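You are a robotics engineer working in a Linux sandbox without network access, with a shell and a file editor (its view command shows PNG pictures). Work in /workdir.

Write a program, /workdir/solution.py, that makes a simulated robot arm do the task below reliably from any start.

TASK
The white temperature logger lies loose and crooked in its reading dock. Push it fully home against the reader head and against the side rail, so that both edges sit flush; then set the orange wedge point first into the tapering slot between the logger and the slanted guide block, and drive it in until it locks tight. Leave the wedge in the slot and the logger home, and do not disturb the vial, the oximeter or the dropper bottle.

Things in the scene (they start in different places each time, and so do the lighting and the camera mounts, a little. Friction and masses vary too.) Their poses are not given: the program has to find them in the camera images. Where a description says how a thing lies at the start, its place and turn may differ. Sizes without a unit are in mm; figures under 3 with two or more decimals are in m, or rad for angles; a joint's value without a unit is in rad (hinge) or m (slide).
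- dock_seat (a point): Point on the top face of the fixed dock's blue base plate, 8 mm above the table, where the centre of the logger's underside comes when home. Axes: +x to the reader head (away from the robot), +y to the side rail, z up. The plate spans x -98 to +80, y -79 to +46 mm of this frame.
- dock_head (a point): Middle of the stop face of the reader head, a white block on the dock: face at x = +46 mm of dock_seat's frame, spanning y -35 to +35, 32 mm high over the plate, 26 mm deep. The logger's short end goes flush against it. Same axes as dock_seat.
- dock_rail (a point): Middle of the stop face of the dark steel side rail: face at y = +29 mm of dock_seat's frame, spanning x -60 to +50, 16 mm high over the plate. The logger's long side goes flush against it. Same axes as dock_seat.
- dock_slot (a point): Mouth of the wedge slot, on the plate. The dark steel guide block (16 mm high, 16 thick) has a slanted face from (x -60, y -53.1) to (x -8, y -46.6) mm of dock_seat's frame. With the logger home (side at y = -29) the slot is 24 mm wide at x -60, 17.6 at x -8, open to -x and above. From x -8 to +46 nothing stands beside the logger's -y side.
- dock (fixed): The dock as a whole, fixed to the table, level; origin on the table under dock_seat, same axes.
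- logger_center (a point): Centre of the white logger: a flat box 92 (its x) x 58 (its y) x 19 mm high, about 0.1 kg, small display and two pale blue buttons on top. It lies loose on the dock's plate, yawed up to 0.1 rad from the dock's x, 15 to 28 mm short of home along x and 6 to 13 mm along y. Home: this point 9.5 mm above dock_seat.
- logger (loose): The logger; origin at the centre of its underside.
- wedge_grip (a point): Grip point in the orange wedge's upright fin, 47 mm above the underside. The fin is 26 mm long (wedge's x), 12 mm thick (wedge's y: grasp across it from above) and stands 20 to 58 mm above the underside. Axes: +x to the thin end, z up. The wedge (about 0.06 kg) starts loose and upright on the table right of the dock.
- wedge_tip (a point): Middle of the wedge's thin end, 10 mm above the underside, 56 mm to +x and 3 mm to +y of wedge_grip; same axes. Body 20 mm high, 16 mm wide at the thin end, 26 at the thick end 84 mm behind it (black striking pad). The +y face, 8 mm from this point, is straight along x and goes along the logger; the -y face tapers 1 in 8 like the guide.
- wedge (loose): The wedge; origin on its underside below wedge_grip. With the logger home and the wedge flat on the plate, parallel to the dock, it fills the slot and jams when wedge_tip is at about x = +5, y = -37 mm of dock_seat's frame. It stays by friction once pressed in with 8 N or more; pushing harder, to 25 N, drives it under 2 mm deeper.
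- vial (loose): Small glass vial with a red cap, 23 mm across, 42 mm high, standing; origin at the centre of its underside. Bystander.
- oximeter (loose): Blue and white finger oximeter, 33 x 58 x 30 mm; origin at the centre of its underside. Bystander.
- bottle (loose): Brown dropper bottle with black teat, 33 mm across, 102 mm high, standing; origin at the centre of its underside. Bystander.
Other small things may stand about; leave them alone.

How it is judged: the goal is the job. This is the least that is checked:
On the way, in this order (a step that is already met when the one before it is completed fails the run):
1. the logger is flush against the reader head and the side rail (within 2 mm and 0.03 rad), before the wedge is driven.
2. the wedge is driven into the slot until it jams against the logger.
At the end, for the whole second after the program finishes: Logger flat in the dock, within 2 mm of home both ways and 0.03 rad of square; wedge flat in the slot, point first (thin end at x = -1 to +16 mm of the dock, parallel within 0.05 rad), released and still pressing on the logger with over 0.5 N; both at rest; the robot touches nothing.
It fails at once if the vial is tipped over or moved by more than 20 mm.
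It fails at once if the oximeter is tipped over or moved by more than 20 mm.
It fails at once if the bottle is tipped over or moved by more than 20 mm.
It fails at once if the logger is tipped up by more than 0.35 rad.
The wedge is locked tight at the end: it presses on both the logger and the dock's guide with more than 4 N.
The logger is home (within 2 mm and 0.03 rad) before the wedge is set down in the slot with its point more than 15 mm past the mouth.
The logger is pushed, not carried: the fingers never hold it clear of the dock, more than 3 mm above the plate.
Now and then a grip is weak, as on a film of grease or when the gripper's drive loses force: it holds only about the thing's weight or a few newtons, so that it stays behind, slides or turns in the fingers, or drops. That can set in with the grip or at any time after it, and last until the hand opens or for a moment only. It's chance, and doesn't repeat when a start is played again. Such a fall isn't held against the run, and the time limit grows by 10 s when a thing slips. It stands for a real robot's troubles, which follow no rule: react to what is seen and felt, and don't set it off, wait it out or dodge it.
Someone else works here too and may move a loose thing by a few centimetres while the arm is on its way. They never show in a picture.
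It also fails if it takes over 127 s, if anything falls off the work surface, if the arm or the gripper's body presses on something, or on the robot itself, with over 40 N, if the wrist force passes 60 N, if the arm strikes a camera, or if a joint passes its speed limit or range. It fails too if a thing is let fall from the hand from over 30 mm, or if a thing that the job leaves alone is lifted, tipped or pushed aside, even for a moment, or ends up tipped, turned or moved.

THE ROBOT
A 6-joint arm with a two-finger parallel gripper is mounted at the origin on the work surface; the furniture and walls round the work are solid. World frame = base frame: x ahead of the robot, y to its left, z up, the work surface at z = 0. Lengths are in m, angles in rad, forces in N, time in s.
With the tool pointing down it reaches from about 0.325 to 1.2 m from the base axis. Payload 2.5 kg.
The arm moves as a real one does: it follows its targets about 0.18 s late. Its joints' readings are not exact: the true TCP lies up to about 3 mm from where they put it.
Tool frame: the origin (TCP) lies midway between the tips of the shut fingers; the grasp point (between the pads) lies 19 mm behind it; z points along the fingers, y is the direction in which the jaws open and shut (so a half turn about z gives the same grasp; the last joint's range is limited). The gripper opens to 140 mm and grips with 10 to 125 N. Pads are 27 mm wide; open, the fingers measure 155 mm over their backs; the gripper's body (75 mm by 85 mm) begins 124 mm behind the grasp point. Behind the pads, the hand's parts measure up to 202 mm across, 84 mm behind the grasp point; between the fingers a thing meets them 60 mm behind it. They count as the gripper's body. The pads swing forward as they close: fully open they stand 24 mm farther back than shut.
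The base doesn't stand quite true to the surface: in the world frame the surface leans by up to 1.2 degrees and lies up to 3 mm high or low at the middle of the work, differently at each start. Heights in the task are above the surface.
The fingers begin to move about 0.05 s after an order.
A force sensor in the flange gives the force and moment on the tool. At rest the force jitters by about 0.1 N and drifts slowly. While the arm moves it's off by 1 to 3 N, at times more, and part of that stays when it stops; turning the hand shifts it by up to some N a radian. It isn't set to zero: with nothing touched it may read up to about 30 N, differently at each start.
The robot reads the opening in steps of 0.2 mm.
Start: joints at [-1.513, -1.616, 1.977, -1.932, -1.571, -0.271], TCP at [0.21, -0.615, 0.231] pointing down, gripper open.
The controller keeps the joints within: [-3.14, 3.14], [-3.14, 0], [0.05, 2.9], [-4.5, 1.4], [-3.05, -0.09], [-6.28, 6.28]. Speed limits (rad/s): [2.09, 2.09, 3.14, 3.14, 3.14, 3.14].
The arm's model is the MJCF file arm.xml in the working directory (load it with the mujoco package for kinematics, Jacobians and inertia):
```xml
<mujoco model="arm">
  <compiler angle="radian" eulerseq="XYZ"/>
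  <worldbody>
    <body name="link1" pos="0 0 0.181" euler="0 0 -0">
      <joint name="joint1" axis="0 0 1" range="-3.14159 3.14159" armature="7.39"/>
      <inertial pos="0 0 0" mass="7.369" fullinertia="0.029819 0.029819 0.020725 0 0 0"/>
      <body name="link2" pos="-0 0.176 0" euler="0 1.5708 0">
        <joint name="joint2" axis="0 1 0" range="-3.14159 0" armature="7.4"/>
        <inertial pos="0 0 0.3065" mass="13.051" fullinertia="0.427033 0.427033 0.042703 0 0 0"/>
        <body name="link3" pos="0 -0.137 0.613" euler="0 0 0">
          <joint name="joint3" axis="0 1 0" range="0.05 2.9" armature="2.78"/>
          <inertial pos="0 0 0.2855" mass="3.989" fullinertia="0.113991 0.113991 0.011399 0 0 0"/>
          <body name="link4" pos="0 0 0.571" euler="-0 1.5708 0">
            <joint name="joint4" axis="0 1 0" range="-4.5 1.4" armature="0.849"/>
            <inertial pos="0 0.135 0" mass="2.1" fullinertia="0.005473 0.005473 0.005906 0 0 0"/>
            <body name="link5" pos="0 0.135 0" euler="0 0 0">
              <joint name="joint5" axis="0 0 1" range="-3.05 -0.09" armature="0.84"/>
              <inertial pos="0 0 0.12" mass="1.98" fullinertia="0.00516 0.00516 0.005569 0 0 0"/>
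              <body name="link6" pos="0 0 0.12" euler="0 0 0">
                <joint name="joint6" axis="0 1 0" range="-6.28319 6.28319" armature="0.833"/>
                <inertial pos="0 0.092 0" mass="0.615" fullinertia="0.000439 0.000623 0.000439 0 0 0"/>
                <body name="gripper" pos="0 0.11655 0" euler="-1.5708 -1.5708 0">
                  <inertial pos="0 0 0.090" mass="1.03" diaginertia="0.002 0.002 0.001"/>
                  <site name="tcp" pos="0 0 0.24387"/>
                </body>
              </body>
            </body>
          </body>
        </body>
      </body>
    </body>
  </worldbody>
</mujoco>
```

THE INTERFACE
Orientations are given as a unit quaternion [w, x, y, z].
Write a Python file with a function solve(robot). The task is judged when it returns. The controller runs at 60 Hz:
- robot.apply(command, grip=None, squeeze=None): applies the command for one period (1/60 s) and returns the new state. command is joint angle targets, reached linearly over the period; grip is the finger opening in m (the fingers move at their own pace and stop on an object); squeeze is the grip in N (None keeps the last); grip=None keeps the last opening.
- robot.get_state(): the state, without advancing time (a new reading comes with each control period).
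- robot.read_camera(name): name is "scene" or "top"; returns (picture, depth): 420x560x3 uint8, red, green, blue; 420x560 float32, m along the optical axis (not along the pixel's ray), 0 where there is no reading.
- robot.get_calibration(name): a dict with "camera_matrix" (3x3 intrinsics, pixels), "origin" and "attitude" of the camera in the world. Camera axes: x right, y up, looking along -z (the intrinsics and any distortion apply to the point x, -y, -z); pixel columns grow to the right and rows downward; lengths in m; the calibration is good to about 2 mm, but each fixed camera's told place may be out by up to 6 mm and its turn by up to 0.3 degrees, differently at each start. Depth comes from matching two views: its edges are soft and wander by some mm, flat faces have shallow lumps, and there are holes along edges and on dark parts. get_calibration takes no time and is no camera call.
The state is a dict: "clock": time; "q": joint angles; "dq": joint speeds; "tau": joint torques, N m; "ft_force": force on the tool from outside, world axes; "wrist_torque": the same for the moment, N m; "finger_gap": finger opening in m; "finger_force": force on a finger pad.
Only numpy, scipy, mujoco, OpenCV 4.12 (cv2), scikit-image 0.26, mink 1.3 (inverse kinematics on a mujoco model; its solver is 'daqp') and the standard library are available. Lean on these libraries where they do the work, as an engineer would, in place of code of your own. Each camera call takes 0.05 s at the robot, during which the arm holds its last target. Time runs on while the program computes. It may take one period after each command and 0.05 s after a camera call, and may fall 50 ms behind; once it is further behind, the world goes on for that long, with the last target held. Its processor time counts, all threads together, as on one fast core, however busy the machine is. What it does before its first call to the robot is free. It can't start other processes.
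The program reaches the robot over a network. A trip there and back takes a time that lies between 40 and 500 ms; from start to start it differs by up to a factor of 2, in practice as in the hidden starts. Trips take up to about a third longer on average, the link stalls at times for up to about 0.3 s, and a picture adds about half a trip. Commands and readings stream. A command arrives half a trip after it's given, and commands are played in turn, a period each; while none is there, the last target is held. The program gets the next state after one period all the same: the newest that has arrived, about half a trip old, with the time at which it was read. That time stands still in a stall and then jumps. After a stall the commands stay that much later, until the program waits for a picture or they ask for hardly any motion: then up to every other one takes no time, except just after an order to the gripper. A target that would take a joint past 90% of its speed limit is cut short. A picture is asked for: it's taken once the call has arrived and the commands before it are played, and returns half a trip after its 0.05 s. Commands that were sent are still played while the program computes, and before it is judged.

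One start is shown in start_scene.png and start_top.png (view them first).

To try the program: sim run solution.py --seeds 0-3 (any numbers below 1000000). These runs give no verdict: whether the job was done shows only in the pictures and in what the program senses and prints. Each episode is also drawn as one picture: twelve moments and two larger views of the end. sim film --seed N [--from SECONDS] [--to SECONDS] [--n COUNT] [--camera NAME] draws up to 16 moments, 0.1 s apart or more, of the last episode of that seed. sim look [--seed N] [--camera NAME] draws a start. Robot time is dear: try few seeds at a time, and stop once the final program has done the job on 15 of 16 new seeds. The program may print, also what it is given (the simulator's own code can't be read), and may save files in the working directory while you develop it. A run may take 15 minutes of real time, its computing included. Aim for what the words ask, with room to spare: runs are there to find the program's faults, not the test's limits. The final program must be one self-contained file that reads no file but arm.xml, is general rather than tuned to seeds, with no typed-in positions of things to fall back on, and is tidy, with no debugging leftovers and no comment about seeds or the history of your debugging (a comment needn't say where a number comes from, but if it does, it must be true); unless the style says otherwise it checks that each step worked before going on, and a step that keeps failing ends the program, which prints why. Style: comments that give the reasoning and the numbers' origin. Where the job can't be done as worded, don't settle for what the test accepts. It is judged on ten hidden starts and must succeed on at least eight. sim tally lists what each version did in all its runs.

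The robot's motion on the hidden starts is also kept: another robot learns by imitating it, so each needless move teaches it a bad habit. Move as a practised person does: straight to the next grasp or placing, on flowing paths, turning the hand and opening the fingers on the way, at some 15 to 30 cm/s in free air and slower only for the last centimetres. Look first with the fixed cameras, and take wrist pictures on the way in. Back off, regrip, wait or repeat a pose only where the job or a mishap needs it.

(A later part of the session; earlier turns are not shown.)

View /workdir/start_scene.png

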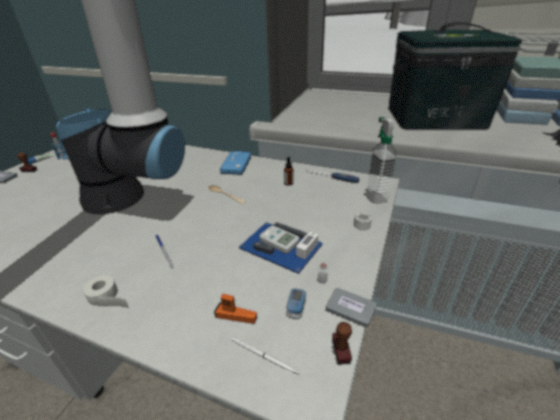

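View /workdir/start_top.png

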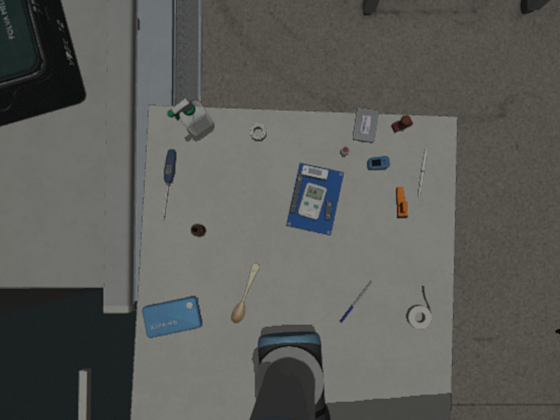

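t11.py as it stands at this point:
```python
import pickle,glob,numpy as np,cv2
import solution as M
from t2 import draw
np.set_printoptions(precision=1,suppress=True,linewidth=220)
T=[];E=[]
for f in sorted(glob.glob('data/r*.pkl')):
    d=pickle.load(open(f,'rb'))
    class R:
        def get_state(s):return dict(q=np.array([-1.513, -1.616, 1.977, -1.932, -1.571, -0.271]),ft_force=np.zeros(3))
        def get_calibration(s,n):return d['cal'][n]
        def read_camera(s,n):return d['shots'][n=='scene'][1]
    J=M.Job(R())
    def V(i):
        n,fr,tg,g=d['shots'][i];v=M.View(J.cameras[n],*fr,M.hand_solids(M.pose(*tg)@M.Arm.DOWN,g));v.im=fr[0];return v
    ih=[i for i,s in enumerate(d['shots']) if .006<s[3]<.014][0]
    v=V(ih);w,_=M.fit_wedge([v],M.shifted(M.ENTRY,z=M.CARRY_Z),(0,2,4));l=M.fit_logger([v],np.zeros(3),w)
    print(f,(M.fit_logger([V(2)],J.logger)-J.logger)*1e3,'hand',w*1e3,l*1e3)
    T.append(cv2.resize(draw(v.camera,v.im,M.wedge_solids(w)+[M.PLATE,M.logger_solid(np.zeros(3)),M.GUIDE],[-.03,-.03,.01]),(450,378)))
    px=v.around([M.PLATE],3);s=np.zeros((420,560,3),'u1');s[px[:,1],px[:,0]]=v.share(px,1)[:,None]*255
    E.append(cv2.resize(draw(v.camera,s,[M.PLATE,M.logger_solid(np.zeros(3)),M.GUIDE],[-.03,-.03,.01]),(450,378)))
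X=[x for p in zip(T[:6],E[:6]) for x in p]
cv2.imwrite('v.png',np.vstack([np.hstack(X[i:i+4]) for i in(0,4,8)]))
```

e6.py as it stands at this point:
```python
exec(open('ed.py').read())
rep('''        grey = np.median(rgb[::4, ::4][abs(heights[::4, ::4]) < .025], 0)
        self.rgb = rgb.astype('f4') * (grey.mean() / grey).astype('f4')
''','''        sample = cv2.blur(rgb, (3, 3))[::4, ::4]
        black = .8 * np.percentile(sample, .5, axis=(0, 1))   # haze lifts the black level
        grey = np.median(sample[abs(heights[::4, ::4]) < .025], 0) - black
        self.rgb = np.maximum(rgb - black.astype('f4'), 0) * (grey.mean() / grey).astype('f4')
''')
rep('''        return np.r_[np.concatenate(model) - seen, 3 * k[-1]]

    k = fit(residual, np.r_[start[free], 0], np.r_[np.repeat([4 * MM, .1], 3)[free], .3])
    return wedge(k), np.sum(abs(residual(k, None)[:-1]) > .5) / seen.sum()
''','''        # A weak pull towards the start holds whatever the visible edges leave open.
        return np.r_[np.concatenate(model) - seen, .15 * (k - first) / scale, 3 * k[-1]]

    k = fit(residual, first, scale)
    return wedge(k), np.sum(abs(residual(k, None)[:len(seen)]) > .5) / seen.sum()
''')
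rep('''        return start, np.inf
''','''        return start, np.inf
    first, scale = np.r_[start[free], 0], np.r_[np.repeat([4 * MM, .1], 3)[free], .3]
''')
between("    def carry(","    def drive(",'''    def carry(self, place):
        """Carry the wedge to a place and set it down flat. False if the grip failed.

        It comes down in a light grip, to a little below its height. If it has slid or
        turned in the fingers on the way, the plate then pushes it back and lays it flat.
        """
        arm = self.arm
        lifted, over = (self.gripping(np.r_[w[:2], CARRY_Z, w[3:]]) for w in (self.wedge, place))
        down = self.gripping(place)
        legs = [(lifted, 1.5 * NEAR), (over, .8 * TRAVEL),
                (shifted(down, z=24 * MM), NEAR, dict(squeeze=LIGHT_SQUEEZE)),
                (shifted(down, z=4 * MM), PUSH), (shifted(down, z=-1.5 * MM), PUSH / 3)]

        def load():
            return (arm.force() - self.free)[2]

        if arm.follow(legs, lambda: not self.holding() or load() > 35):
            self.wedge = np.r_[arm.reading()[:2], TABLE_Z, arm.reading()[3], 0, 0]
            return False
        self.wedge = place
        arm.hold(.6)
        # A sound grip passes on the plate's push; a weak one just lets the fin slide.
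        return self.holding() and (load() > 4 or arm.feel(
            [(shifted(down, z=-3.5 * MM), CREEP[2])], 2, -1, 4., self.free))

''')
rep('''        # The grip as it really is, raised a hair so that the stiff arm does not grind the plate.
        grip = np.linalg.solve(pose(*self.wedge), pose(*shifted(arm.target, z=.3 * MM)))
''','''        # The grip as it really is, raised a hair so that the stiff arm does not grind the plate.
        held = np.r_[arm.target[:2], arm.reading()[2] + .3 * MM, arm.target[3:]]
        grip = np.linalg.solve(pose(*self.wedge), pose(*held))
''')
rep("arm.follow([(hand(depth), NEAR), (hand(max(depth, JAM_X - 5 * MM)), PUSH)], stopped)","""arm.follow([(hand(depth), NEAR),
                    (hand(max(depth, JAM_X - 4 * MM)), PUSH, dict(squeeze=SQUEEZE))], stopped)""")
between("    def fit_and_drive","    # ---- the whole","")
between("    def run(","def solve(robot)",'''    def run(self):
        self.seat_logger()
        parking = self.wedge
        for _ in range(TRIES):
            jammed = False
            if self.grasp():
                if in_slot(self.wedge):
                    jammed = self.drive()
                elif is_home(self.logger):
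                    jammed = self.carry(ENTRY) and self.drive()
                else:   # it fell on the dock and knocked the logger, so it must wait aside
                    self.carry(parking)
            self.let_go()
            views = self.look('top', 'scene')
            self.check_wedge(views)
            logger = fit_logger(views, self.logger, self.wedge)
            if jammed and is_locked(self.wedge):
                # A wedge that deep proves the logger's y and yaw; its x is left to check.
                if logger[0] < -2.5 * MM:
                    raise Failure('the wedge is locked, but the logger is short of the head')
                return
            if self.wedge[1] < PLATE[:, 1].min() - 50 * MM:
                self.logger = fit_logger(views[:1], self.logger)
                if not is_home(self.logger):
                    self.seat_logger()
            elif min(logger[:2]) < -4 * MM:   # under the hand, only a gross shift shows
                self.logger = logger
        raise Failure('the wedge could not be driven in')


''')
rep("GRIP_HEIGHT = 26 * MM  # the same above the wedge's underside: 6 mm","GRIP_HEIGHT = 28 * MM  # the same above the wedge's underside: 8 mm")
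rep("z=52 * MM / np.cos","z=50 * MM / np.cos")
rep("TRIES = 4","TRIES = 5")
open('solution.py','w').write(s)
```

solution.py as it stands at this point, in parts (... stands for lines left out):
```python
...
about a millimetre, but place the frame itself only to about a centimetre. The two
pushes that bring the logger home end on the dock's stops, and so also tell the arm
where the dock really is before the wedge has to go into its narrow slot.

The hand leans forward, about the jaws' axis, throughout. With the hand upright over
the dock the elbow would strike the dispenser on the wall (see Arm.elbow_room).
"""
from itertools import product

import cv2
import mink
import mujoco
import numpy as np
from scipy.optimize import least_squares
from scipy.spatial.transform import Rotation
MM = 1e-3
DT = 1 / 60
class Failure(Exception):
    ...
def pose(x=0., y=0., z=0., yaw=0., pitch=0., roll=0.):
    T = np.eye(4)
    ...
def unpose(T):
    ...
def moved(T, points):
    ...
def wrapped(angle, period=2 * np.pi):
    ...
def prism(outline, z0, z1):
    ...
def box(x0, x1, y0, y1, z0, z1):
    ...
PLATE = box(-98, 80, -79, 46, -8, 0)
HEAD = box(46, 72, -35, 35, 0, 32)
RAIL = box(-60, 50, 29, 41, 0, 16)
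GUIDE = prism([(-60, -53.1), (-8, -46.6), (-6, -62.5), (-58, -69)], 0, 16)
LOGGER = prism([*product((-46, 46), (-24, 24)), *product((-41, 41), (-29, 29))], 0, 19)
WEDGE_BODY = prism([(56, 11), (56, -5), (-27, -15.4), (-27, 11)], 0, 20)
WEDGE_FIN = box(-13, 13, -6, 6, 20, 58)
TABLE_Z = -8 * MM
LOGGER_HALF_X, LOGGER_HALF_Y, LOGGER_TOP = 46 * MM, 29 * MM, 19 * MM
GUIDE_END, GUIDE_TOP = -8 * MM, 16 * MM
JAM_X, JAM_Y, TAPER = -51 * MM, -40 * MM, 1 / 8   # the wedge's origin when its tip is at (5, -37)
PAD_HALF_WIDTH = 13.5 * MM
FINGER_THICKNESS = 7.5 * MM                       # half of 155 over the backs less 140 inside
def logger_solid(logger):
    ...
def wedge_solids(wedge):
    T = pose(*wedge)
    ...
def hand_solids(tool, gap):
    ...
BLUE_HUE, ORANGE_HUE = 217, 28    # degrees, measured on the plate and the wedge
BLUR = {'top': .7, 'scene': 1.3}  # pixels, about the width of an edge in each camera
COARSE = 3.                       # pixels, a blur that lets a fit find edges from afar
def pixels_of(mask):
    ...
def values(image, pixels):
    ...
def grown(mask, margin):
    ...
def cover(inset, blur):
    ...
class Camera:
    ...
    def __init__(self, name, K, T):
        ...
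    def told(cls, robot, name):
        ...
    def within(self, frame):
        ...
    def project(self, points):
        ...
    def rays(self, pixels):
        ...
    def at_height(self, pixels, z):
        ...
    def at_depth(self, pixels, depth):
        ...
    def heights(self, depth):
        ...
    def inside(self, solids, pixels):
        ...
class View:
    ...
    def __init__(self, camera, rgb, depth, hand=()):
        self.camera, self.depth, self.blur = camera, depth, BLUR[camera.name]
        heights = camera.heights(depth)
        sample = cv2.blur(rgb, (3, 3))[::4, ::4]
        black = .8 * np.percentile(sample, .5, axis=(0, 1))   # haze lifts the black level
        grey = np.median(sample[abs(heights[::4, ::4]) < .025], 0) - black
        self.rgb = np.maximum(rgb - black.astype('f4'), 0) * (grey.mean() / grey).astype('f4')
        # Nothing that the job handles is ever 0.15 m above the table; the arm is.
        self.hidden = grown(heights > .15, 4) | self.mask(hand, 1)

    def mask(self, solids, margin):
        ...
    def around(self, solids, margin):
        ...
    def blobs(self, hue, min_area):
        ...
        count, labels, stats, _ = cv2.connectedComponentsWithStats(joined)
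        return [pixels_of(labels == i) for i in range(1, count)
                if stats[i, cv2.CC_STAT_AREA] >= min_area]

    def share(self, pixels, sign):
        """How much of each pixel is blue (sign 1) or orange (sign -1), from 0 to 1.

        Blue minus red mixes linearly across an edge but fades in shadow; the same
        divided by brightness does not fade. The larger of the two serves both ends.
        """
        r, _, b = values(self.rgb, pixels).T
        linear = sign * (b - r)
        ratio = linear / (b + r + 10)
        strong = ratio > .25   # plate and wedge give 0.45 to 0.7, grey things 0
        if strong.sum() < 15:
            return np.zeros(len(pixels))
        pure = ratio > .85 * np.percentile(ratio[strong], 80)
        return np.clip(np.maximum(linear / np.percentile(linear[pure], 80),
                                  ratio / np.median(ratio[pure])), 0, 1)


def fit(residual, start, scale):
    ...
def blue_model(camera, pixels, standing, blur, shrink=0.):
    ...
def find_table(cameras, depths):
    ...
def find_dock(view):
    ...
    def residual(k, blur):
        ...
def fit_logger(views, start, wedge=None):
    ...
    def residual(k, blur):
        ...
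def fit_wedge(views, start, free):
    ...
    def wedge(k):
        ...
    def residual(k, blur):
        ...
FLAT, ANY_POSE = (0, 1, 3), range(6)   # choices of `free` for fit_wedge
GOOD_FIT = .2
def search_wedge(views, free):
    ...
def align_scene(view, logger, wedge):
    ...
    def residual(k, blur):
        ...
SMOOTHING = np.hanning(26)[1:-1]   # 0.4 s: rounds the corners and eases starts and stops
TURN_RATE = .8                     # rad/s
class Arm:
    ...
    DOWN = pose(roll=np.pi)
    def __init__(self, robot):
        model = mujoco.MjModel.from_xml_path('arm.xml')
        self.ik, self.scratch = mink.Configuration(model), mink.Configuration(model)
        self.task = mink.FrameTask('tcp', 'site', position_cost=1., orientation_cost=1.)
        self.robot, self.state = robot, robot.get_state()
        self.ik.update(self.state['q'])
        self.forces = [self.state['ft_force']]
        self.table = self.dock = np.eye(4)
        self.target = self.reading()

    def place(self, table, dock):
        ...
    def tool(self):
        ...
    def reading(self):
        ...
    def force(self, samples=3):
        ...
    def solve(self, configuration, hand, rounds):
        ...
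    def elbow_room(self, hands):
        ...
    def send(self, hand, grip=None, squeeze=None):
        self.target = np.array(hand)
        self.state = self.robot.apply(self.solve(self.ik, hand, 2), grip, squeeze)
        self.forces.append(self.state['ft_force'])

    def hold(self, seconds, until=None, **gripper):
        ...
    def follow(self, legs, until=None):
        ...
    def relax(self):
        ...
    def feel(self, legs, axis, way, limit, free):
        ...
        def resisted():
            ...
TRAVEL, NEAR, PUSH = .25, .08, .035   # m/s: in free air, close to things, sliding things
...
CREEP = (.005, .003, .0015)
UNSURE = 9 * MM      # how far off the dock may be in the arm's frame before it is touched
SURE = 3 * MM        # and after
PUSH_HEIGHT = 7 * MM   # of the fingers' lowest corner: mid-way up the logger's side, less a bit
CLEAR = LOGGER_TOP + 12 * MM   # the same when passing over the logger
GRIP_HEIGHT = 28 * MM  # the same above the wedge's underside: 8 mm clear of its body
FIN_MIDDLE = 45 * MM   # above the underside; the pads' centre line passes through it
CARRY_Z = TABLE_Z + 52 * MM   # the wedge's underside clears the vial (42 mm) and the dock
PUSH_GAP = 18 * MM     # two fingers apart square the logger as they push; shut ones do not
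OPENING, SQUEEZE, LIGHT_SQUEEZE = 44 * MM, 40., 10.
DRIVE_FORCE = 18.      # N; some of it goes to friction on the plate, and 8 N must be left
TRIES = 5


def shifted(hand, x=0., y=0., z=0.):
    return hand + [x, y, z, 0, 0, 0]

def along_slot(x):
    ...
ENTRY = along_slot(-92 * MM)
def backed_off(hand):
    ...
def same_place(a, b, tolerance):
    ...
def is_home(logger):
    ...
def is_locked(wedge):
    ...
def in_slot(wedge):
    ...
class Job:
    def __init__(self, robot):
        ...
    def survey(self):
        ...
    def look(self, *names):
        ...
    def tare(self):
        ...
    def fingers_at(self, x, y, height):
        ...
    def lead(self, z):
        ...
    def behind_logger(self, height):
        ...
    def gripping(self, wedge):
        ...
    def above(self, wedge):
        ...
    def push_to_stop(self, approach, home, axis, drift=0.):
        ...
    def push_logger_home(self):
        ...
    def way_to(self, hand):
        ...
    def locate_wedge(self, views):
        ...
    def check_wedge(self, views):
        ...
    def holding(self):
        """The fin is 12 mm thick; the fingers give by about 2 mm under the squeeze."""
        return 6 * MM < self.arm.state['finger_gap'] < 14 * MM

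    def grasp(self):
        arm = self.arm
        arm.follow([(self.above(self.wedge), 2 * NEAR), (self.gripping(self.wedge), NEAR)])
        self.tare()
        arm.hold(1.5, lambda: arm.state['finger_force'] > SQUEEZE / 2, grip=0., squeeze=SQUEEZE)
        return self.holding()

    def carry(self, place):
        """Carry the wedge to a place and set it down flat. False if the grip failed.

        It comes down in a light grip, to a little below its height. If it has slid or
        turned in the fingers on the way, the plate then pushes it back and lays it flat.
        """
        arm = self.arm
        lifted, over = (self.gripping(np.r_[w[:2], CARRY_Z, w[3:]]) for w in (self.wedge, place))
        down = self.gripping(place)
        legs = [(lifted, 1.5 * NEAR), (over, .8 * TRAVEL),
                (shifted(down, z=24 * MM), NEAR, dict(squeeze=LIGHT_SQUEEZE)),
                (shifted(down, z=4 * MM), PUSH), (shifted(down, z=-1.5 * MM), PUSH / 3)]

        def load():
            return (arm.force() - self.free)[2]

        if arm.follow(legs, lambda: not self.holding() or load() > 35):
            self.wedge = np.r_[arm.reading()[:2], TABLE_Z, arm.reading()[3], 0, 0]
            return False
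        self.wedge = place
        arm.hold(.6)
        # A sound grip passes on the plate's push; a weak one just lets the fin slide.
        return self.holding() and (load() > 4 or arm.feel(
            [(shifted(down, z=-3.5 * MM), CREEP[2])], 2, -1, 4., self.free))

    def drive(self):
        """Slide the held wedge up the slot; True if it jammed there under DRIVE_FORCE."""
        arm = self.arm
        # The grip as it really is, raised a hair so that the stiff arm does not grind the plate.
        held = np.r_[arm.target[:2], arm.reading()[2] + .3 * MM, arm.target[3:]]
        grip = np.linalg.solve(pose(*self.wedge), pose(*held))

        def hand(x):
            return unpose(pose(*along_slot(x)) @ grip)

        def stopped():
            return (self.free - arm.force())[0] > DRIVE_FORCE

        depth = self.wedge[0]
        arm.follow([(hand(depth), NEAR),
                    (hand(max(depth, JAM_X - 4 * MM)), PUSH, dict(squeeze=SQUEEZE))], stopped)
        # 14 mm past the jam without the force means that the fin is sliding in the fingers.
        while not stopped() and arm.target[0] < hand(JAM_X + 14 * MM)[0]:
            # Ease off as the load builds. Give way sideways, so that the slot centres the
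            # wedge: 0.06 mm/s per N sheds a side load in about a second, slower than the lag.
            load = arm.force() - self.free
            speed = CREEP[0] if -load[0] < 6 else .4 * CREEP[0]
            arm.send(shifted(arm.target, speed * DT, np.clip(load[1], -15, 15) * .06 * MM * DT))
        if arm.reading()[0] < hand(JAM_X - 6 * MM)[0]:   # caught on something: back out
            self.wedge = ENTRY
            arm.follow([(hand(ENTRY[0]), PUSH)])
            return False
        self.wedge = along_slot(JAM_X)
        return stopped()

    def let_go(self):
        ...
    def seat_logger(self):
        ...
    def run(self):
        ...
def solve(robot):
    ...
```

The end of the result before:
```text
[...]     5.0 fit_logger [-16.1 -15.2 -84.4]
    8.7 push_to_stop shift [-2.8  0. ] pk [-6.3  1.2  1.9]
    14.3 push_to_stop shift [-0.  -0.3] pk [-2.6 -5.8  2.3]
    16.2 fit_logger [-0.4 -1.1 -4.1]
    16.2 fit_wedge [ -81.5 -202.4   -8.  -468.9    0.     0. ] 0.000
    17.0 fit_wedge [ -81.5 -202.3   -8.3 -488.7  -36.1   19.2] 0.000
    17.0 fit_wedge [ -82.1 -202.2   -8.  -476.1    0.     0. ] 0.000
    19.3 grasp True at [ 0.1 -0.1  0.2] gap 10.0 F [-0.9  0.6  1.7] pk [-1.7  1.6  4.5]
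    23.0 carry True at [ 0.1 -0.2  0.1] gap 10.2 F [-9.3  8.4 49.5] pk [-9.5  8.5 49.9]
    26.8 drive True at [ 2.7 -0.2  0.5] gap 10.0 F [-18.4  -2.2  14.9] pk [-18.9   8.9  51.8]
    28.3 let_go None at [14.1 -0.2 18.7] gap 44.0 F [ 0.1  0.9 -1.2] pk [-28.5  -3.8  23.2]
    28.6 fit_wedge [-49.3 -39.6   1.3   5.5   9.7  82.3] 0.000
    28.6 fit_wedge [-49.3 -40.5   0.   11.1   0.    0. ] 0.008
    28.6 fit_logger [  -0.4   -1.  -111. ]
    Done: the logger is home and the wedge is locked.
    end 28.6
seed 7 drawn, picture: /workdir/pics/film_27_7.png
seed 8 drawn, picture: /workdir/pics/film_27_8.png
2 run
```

```bash
cd /workdir; cat > e7.py <<'E'
exec(open('ed.py').read())
rep('''        sample = cv2.blur(rgb, (3, 3))[::4, ::4]
        black = .8 * np.percentile(sample, .5, axis=(0, 1))   # haze lifts the black level
        grey = np.median(sample[abs(heights[::4, ::4]) < .025], 0) - black
        self.rgb = np.maximum(rgb - black.astype('f4'), 0) * (grey.mean() / grey).astype('f4')
''','''        grey = np.median(rgb[::4, ::4][abs(heights[::4, ::4]) < .025], 0)
        self.rgb = rgb.astype('f4') * (grey.mean() / grey).astype('f4')
''')
between("        Blue minus red mixes","def fit(",'''        Blue minus red mixes linearly across an edge but fades in shadow. Divided by the
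        brightness it fades far less, and it is measured against its own level nearby.
        The larger of the two serves both ends.
        """
        r, _, b = cv2.split(self.rgb)
        linear = sign * (b - r)
        ratio = linear / (b + r + 10)
        reach = 2 * round(2.5 * self.blur) + 1
        nearby = cv2.dilate(cv2.blur(ratio, (3, 3)), np.ones((reach, reach), 'u1'))
        linear, ratio, nearby = (values(image, pixels) for image in (linear, ratio, nearby))
        strong = ratio > .25   # plate and wedge give 0.4 to 0.7, grey things 0
        if strong.sum() < 15:
            return np.zeros(len(pixels))
        pure = ratio > .85 * np.percentile(ratio[strong], 80)
        level = np.median(ratio[pure])
        return np.clip(np.maximum(linear / np.percentile(linear[pure], 80),
                                  ratio / np.clip(nearby, level / 2, level)), 0, 1)


''')
rep("(shifted(down, z=24 * MM), NEAR, dict(squeeze=LIGHT_SQUEEZE)),","(shifted(down, z=24 * MM), NEAR),")
rep("arm.hold(1.5, lambda: arm.state['finger_force'] > SQUEEZE / 2, grip=0., squeeze=SQUEEZE)","""arm.hold(1.5, lambda: arm.state['finger_force'] > LIGHT_SQUEEZE / 2,
                 grip=0., squeeze=LIGHT_SQUEEZE)""")
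rep("the fingers give by about 2 mm under the squeeze","the fingers give a little under the squeeze")
rep("z=-1.5 * MM), PUSH / 3","z=-1 * MM), PUSH / 3")
open('solution.py','w').write(s)
E
python e7.py; sed -i 's#data/r#old/r#' t11.py; python t11.py; cat solution.py trace.py.in > dev.py; sim run dev.py --seeds 8-9
```

```text
old/r559_54.pkl [  0.1  -1.9 -22. ] hand [-94.5 -42.6  40.8   0.   -1.9   0. ] [ 0.8 -3.6 31.7]
old/r582_-1.pkl [ 0.2 -0.7 -2.9] hand [-93.7 -42.6  41.7   0.   -6.5   0. ] [ 0.2 -1.6  4.3]
old/r584_11.pkl [  0.5  -1.9 -10.6] hand [-94.6 -42.6  39.    0.  -28.7   0. ] [ 0.7 -1.1 -0.5]
old/r600_44.pkl [ 0.9 -1.5 64.8] hand [-94.5 -42.6  42.7   0.  -17.9   0. ] [ 2.8 -0.9 33. ]
old/r613_87.pkl [ 0.8 -1.4 28. ] hand [-96.9 -42.6  42.8   0.   -5.6   0. ] [ 1.4 -2.7 48.2]
old/r651_16.pkl [ 1.  -0.9  9. ] hand [-93.8 -42.6  41.1   0.  -39.3   0. ] [ 2.3 -1.5  9.1]
seed 8: ran (30.98 s, 0.08 s of it while the program computed)
  peaks (forces smoothed over 0.04 s; joint_speed as a share of its limit): {'wrist_N': 38.36, 'joint_speed': 0.26}; upsets: ['wedge was moved 16 mm at 3.6 s']
  printed:
    0.0 search_wedge [ -92.3 -213.7   -8.  -468.8    0.     0. ] 0.000
    0.0 align_scene [ 5.3  3.2 -3.2 -6.3]
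    0.0 survey dock [561.4  54.8   7.6 141.7   6.6  -1.8] lean 32 logger [-16.8 -10.5 -20. ] pk [0. 0. 0.]
    5.0 fit_logger [-16.7 -12.7 -39. ]
    8.6 push_to_stop shift [-2.6  0. ] pk [-6.6  1.4  1.7]
    14.2 push_to_stop shift [ 0.  -0.1] pk [-2.5 -5.7  2. ]
    16.1 fit_logger [-0.3 -0.9 -4.4]
    16.1 fit_wedge [ -81.1 -202.2   -8.  -468.7    0.     0. ] 0.000
    16.8 fit_wedge [ -81.2 -202.    -8.6 -490.2  -34.6   29.8] 0.000
    16.8 fit_wedge [ -81.7 -202.1   -8.  -481.4    0.     0. ] 0.000
    19.3 grasp True at [ 0.2 -0.1  0.4] gap 11.4 F [-0.2  1.3  0.5] pk [-1.   2.4  1. ]
    22.8 carry True at [ 0.1 -0.1  0.1] gap 11.4 F [-4.6  5.9 33.6] pk [-5.1  6.3 34.6]
    26.7 drive True at [ 3.  -0.3  0.5] gap 9.9 F [-18.9  -2.8  15. ] pk [-19.9   6.7  34.7]
    28.2 let_go None at [13.5 -0.3 17.3] gap 44.0 F [0.9 1.3 0.2] pk [-29.7  -4.3  23.7]
    28.5 fit_wedge [-49.2 -39.3   1.3   6.5  11.3  91.1] 0.000
    28.5 fit_wedge [-49.1 -40.3   0.   13.    0.    0. ] 0.006
    28.5 fit_logger [ -0.4  -0.4 -60.2]
    Done: the logger is home and the wedge is locked.
    end 28.5
seed 9: ran (29.0 s, 0.09 s of it while the program computed)
  peaks (forces smoothed over 0.04 s; joint_speed as a share of its limit): {'wrist_N': 29.62, 'joint_speed': 0.27}; upsets: ['wedge was moved 22 mm at 3.0 s']
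  printed:
    0.0 search_wedge [-143.8 -163.    -8.  -637.1    0.     0. ] 0.000
    0.0 align_scene [-10.4   1.4   3.3  -0.1]
    0.0 survey dock [583.6   1.5   8.3 136.1  12.8  -4.5] lean 32 logger [-18.9  -7.   77.1] pk [0. 0. 0.]
    4.5 fit_logger [-18.7  -7.6  69.8]
    8.2 push_to_stop shift [-2.3 -0. ] pk [-5.9  1.2  1. ]
    12.8 push_to_stop shift [ 0.  -2.3] pk [-2.9 -5.8 -1.8]
    14.7 fit_logger [-0.5 -0.4 -5.8]
    14.7 fit_wedge [-164.2 -171.2   -8.  -632.7    0.     0. ] 0.000
    15.4 fit_wedge [-163.6 -171.    -9.4 -641.2  -34.5   32.7] 0.002
    15.4 fit_wedge [-164.  -171.2   -8.  -639.4    0.     0. ] 0.000
    17.8 grasp True at [ 0.1 -0.   0.2] gap 11.4 F [0.2 0.2 2. ] pk [1.8 1.4 4.9]
    21.3 carry True at [ 0.  -0.1 -0.3] gap 11.4 F [-5.1  3.7 21.2] pk [-5.3  4.2 21.3]
    24.9 drive True at [ 2.6 -0.2  0. ] gap 9.9 F [-18.6  -1.9  11.6] pk [-19.3   4.1  21.6]
    26.4 let_go None at [16.1 -0.2 21.3] gap 44.0 F [0.8 1.  1.2] pk [-25.8  -2.9  16.7]
    26.6 fit_wedge [-49.7 -39.5   0.4   1.4  22.8 105.2] 0.002
    26.6 fit_wedge [-49.4 -41.1   0.    7.6   0.    0. ] 0.002
    26.6 fit_logger [ -0.1   0.6 -29.7]
    Done: the logger is home and the wedge is locked.
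    end 26.6
seed 8 drawn, picture: /workdir/pics/film_29_8.png
seed 9 drawn, picture: /workdir/pics/film_29_9.png
2 run
```

```bash
cd /workdir; cat > slide.in <<'E'
def _run(J):
    a=J.arm;legs=J.way_to(J.above(J.wedge));a.follow([(*legs[0],dict(grip=OPENING)),*legs[1:]]);a.hold(.4)
    J.wedge=shifted(J.wedge,z=.012);J.grasp();a.hold(.6)
    for g in (None,.0116,.0118,.0119):
        if g:a.hold(.8,grip=g)
        print('grip',g,a.state['finger_gap']*1e3,a.state['finger_force']);n=len(a.forces)
        a.feel([(shifted(a.target,z=-.003),.001)],2,-1,36,J.free)
        print((np.array(a.forces[n:])@a.dock[:3,:3]-J.free)[::12,2],a.state['finger_force'])
        a.relax();a.hold(.3)
Job.run=_run
E
cat solution.py trace.py.in slide.in > dev.py; sim run dev.py --seeds 4-5
```

```text
seed 4: ran (28.32 s, 0.07 s of it while the program computed)
  peaks (forces smoothed over 0.04 s; joint_speed as a share of its limit): {'wrist_N': 36.02, 'joint_speed': 0.21}
  printed:
    0.0 search_wedge [  49.6 -237.7   -8.   138.1    0.     0. ] 0.000
    0.0 align_scene [ 0.7 -1.2  5.9  1.1]
    0.0 survey dock [ 597.6   45.3    7.4 -215.5   11.7   -7. ] lean 32 logger [-20.2 -10.7 -63.5] pk [0. 0. 0.]
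    6.4 grasp True at [0.2 0.  0.4] gap 11.4 F [-0.3 -0.2  0.2] pk [ 1.2  1.3 -1.3]
    grip None 11.264 13.707131892442703
    [ 4.4  4.5  4.4  4.8  6.6  9.4 12.  13.6 16.8 20.3 23.6 27.  30.1 31.9 34.4 34.7 35.1 34.6 34.1 35.4 35.6] 16.234204173088074
    grip 0.0116 11.616 6.831960529088974
    [ 6.9  6.4  6.5  7.3  9.4 12.4 14.5 15.1 16.5 14.9 15.8 15.9 15.7 16.  15.9 16.1 15.9 16.2 16.2 17.  17.4] 8.043451309204102
    grip 0.0118 11.792 3.6176471784710884
    [2.9 3.1 3.4 3.6 6.2 7.7 7.6 7.9 8.4 8.3 8.3 8.2 8.5 8.3 8.2 8.6 8.6 8.5 8.6 8.8 9.3] 4.274401478469372
    grip 0.0119 11.968 2.0221867226064205
    [2.2 1.7 1.9 2.1 4.1 4.5 4.6 4.7 4.7 4.7 4.8 4.8 4.5 4.8 4.8 4.8 4.9 4.5 5.  5.2] 2.4200575053691864
    Done: the logger is home and the wedge is locked.
    end 26.7
seed 5: ran (27.66 s, 0.08 s of it while the program computed)
  peaks (forces smoothed over 0.04 s; joint_speed as a share of its limit): {'wrist_N': 14.87, 'joint_speed': 0.21}
  printed:
    0.0 search_wedge [-166.4 -245.8   -8.  -295.     0.     0. ] 0.000
    0.0 align_scene [ 2.5 -2.5  2.1  4.3]
    0.0 survey dock [ 651.8   15.8    8.1 -112.2    3.4   15.6] lean 32 logger [-27.8 -10.6 -88. ] pk [0. 0. 0.]
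    5.8 grasp True at [ 0.1 -0.   0.3] gap 11.4 F [ 0.2 -1.4  1.9] pk [ 1.5 -2.1  3.9]
    grip None 11.968 1.6120980307459831
    [0.7 0.8 0.9 0.7 1.4 1.  0.7 0.9 1.1 1.  1.  0.9 1.  0.7 1.3 0.7 0.9 1.3 1.1 0.9 1. ] 1.6143256612122059
    grip 0.0116 11.616 5.901670083403587
    [ 0.9  1.   1.3  2.6  6.7  9.7 13.7 13.3 13.6 13.6 13.8 14.3 14.1 13.4 13.5 13.8 14.  13.9 14.8 15.5 15.7] 7.241071164608002
    grip 0.0118 11.792 3.295062929391861
    [3.7 3.7 3.8 5.1 7.  6.9 7.2 7.1 7.4 7.2 7.3 7.2 7.5 7.5 7.5 7.6 7.8 7.8 7.8 7.9] 3.823760189116001
    grip 0.0119 11.968 1.8387889489531517
    [2.8 2.5 2.4 3.5 4.3 4.6 4.2 4.3 4.9 4.5 4.4 4.7 4.4 4.3 4.4 4.2 4.6 4.3 4.9 4.7] 2.146625630557537
    Done: the logger is home and the wedge is locked.
    end 26.1
seed 4 drawn, picture: /workdir/pics/film_31_4.png
seed 5 drawn, picture: /workdir/pics/film_31_5.png
2 run
```

```bash
cd /workdir; cat > e8.py <<'E'
exec(open('ed.py').read())
rep("(shifted(down, z=24 * MM), NEAR),","(shifted(down, z=24 * MM), NEAR, dict(grip=EASED_GAP)),")
rep("z=-1 * MM), PUSH / 3","z=-1.3 * MM), PUSH / 3")
rep("It comes down in a light grip,","It comes down in an eased grip,")
rep("PUSH, dict(squeeze=SQUEEZE))], stopped)","PUSH, dict(grip=0., squeeze=SQUEEZE))],\n                   stopped)")
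rep("OPENING, SQUEEZE, LIGHT_SQUEEZE = 44 * MM, 40., 10.\n","""OPENING = 44 * MM      # 16 mm to spare each side of the fin
SQUEEZE, LIGHT_SQUEEZE = 40., 10.   # N: for driving the wedge, and for carrying its 0.6 N
EASED_GAP = 11.6 * MM  # at this opening the 12 mm fin was measured to slide under 14 to 17 N
""")
rep("        return 6 * MM < self.arm.state['finger_gap'] < 14 * MM","        return 6 * MM < self.arm.state['finger_gap'] < 14 * MM and max(self.arm.pinch) > .1")
rep("        self.table = self.dock","        self.pinch = deque([0.], maxlen=6)\n        self.table = self.dock")
rep("        self.forces.append(self.state['ft_force'])","        self.forces.append(self.state['ft_force'])\n        self.pinch.append(self.state['finger_force'])")
rep("from itertools","from collections import deque\nfrom itertools")
open('solution.py','w').write(s)
E
python e8.py
cat > drop.in <<'E'
_D={'n':0}
def _inject(g,f):
    if _S.get('in')=='carry' and _D['n']<400:
        J=_S['J'];_D['n']+=1;t=J.arm.target;w=J.wedge
        frac=(t[1]-w[1])/(ENTRY[1]-w[1]);want=[.15,.45,.7,.9][int(abs(w[1])*1e4)%4] if FR is None else FR
        if 'at' not in _D and frac>want:_D['at']=_D['n'];print('INJECT',want,t*1e3);return .01203,f
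        if 'at' in _D and _D['n']<_D['at']+30:return None,f
        if 'at' in _D:_D['n']=999;return 0.,f
    elif 'at' in _D:_D['n']=999
    return g,f
E
i=10; for fr in .15 .45 .7 .88; do (cat solution.py trace.py.in drop.in; echo "FR=$fr") > dev.py; sim run dev.py --seeds $i | grep -v -e search_wedge.*0.0$ -e align -e push_to; i=$((i+1)); done
```

```text
seed 10: ran (38.75 s, 0.07 s of it while the program computed)
  peaks (forces smoothed over 0.04 s; joint_speed as a share of its limit): {'wrist_N': 37.18, 'joint_speed': 0.42}
  printed:
    0.0 search_wedge [ -82.5 -286.1   -8.  -221.8    0.     0. ] 0.026
    0.0 survey dock [ 608.4   53.4    9.4 -177.6   14.4    8.6] lean 32 logger [-21.6 -12.2  66.9] pk [0. 0. 0.]
    5.4 fit_logger [-21.1 -14.1 124.1]
    16.2 fit_logger [-0.2 -0.4 -0.6]
    16.2 fit_wedge [ -81.6 -286.2   -8.  -228.4    0.     0. ] 0.011
    18.8 grasp True at [ 0.2 -0.   0.4] gap 11.4 F [-0.2  0.4 -0.1] pk [ 1.4  1.1 -1.5]
    INJECT 0.15 [ -90.  -246.6   79.2 -186.9  558.5   -0. ]
    20.2 carry False at [ 6.  -1.1 51.5] gap 12.0 F [-0.9 -0.5 -0.1] pk [-1.4 -4.   7.8]
    22.1 let_go None at [10.1 -1.3 58.2] gap 44.0 F [-0.4 -0.6 -1.2] pk [ 2.7 14.8 -2.9]
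    22.4 fit_wedge [ -88.6 -243.9   -8.9 -166.4   -4.6   17.3] 0.000
    22.4 fit_wedge [ -88.5 -244.5   -8.  -165.5    0.     0. ] 0.000
    22.4 fit_logger [-0.1 -0.2  3.1]
    22.4 fit_logger [-0.2 -0.4 -0.5]
    26.1 grasp True at [ 0.1 -0.   0.3] gap 11.4 F [-0.4  0.8  0.8] pk [-1.9  1.4  2.4]
    29.9 carry True at [ 0.1  0.  -0.7] gap 11.6 F [-3.   1.1 14.8] pk [-3.2 -2.2 15.1]
    33.8 drive True at [ 2.9 -0.2 -0.4] gap 10.2 F [-18.5  -0.9  12.8] pk [-19.2   1.5  17.4]
    35.5 let_go None at [ 7.7 -0.2  7.6] gap 44.0 F [-0.3 -0.2 -1.3] pk [-30.7  -2.4  23.6]
    35.7 fit_wedge [ -49.2  -41.7   -0.8    3.7  -32.9 -107.3] 0.011
    35.7 fit_wedge [-49.  -40.5   0.   -3.    0.    0. ] 0.013
    35.7 fit_logger [ -0.1   0.8 -10.3]
    Done: the logger is home and the wedge is locked.
    end 35.7
seed 10 drawn, picture: /workdir/pics/film_32_10.png
1 run
seed 11: ran (46.06 s, 0.18 s of it while the program computed)
  peaks (forces smoothed over 0.04 s; joint_speed as a share of its limit): {'wrist_N': 35.56, 'joint_speed': 0.26}
  printed:
    0.0 survey dock [ 567.8   12.3    6.4 -235.8   -7.3   -7.1] lean 32 logger [-26.3  -6.7 -72.6] pk [0. 0. 0.]
    5.0 fit_logger [-26.2  -7.  -65.3]
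    18.9 fit_logger [-0.5 -0.8 -1.3]
    18.9 fit_wedge [  81.4 -210.1   -8.   114.3    0.     0. ] 0.000
    21.3 grasp True at [0.1 0.  0.2] gap 11.4 F [ 0.8 -0.3  2.3] pk [ 1.7 -1.7  5.9]
    INJECT 0.45 [  -4.4 -133.7   79.2   63.8  558.5    0. ]
    23.1 carry False at [ 6.1  0.4 52.1] gap 12.0 F [-0.1 -0.6  0.5] pk [-2.1 -2.3  5.3]
    24.8 let_go None at [14.2  0.5 65.1] gap 44.0 F [-1.1 -1.2  0.7] pk [-15.6  13.4   1.8]
    25.1 fit_wedge [  -8.2 -131.2   -8.4   36.2  -25.5   11.7] 0.000
    25.1 fit_wedge [  -8.6 -131.5   -8.    44.     0.     0. ] 0.000
    25.1 fit_logger [-0.4 -0.7 -1.9]
    25.1 fit_logger [-0.4 -0.7 -1.6]
    28.3 grasp True at [0.1 0.  0.3] gap 11.4 F [0.8 0.1 2.2] pk [ 2.2 -1.5  7. ]
    29.3 carry False at [ 6.1  0.3 30.1] gap 2.1 F [ 1.2  0.9 -1.1] pk [2.  1.3 7.1]
    30.9 let_go None at [13.8  0.5 42.4] gap 44.0 F [ 0.2  0.1 -0.4] pk [-8.8 10.6  3.6]
    31.2 fit_wedge [  -8.3 -131.2   -8.4   31.7  -26.8   10.5] 0.000
    31.2 fit_wedge [  -8.6 -131.5   -8.    40.4    0.     0. ] 0.000
    31.2 fit_logger [-0.5 -0.7 -2.4]
    31.2 fit_logger [-0.5 -0.8 -1.2]
    34.3 grasp True at [0.1 0.  0.2] gap 11.4 F [ 1.  -0.3  3.1] pk [ 2.1 -1.3  7.6]
    37.7 carry True at [ 0.3 -0.1 -0.7] gap 11.6 F [-1.  -0.3 15.8] pk [-2.5 -1.7 16.1]
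    41.6 drive True at [ 3.3 -0.2 -0.4] gap 10.0 F [-18.3  -1.9  16.3] pk [-18.9  -1.9  17.3]
    43.1 let_go None at [13.  -0.2 15.1] gap 44.0 F [ 0.1  0.1 -0.9] pk [-27.6  -2.7  24.6]
    43.5 fit_wedge [ -48.7  -41.6    0.    -2.4  -45.1 -128.3] 0.006
    43.5 fit_wedge [-48.8 -40.    0.   -1.4   0.    0. ] 0.006
    43.5 fit_logger [ -0.6   0.8 -27.6]
    Done: the logger is home and the wedge is locked.
    end 43.5
seed 11 drawn, picture: /workdir/pics/film_33_11.png
1 run
seed 12: ran (38.6 s, 0.8 s of it while the program computed)
  peaks (forces smoothed over 0.04 s; joint_speed as a share of its limit): {'wrist_N': 31.96, 'joint_speed': 0.3}
  printed:
    0.0 search_wedge [  87.4 -338.9   -8.    18.7    0.     0. ] 0.021
    0.0 survey dock [ 554.2  133.7    6.9 -164.4  -18.1   -6.2] lean 34 logger [-23.7 -11.8 -76.7] pk [0. 0. 0.]
    5.5 fit_logger [-22.4 -13.  -75.4]
    16.0 fit_logger [-0.3 -0.5 -0.8]
    16.0 fit_wedge [  87.5 -338.9   -8.    13.1    0.     0. ] 0.010
    18.3 grasp True at [0.1 0.  0.2] gap 11.4 F [0.3 1.9 0.5] pk [1.2 3.2 1.7]
    INJECT 0.7 [ -45.8 -129.5   79.5    5.5  593.4   -0. ]
    20.8 carry False at [ 6.4  0.  52. ] gap 12.0 F [0.9 0.  0.6] pk [2.9 3.4 3.6]
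    22.5 let_go None at [15.3  0.  65.3] gap 44.0 F [0.6 1.4 0. ] pk [-7.1 11.7  3. ]
    22.7 fit_wedge [ -50.4 -127.1   -9.7  -59.8  -86.7 -121. ] 0.008
    22.7 fit_wedge [ -51.1 -125.9   -8.   -53.     0.     0. ] 0.011
    22.7 fit_logger [-0.1 -0.5 -6.2]
    26.1 grasp True at [ 0.1 -0.   0.2] gap 11.4 F [-0.2  1.3  1.5] pk [1.5 2.6 4.7]
    29.1 carry True at [ 0.1  0.1 -0.2] gap 11.6 F [-2.3  2.3 17.4] pk [-2.5  2.5 17.9]
    33.3 drive True at [ 2.8 -0.4 -0.1] gap 10.2 F [-18.2  -2.1   8. ] pk [-18.7  -2.5  19.4]
    35.0 let_go None at [ 9.9 -0.4 10.5] gap 44.0 F [-0.7  0.9 -0.2] pk [-28.1  -2.7  16.7]
    35.3 fit_wedge [-49.3 -41.4   0.6  -4.1 -27.3 -79.8] 0.059
    35.3 search_wedge [-49.3 -41.4   0.6  -4.4 -26.6 -80.7] 0.059
    35.3 fit_wedge [-49.6 -40.3   0.   -5.4   0.    0. ] 0.067
    35.3 fit_logger [ -0.7   0.4 -12.8]
    Done: the logger is home and the wedge is locked.
    end 35.3
seed 12 drawn, picture: /workdir/pics/film_34_12.png
1 run
seed 13: ran (27.1 s, 0.88 s of it while the program computed)
  peaks (forces smoothed over 0.04 s; joint_speed as a share of its limit): {'wrist_N': 19.16, 'joint_speed': 0.23}; upsets: ['wedge was moved 32 mm at 2.9 s']
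  printed:
    0.0 search_wedge [ -37.4 -346.9   -8.   443.     0.     0. ] 0.038
    0.0 survey dock [ 638.4  112.1    9.  -121.6    8.2    4.2] lean 32 logger [-27.3  -6.9 -95.4] pk [0. 0. 0.]
    5.3 fit_logger [-25.7  -9.8 -75.9]
    16.0 fit_logger [-0.3 -0.4  0.6]
    16.0 fit_wedge [ -37.4 -346.9   -8.   443.     0.     0. ] inf
    16.8 fit_wedge [ -41.8 -387.4    8.7  479.9   34.9   36.9] 0.000
    16.8 fit_wedge [ -51.3 -376.1   -8.   447.     0.     0. ] 0.013
    19.1 grasp True at [0.1 0.1 0.3] gap 11.4 F [ 0.3 -1.3  0.8] pk [ 1.3 -4.1  1.8]
    INJECT 0.88 [-93.5 -80.5  79.2  50.4 558.5  -0. ]
    21.9 carry False at [ 6.1  0.3 51.9] gap 12.0 F [-0.5  0.8  0.2] pk [-2.7 -3.   3.1]
    23.6 let_go None at [11.3  0.3 60.3] gap 44.0 F [-1.5 -0.5 -0.5] pk [-2.4  8.1 -4.5]
    23.9 fit_wedge [-132.2 -126.7   -7.1  986.6  698.9  551.5] 0.219
    23.9 search_wedge [ -95.3 -101.5   -0.  -855.5   37.3 1520.3] 0.015
    23.9 fit_wedge [-101.5 -111.5   -8.  -853.5    0.     0. ] 0.361
    Stopped: the wedge lies on its side
    end 23.9
seed 13 drawn, picture: /workdir/pics/film_35_13.png
1 run
```

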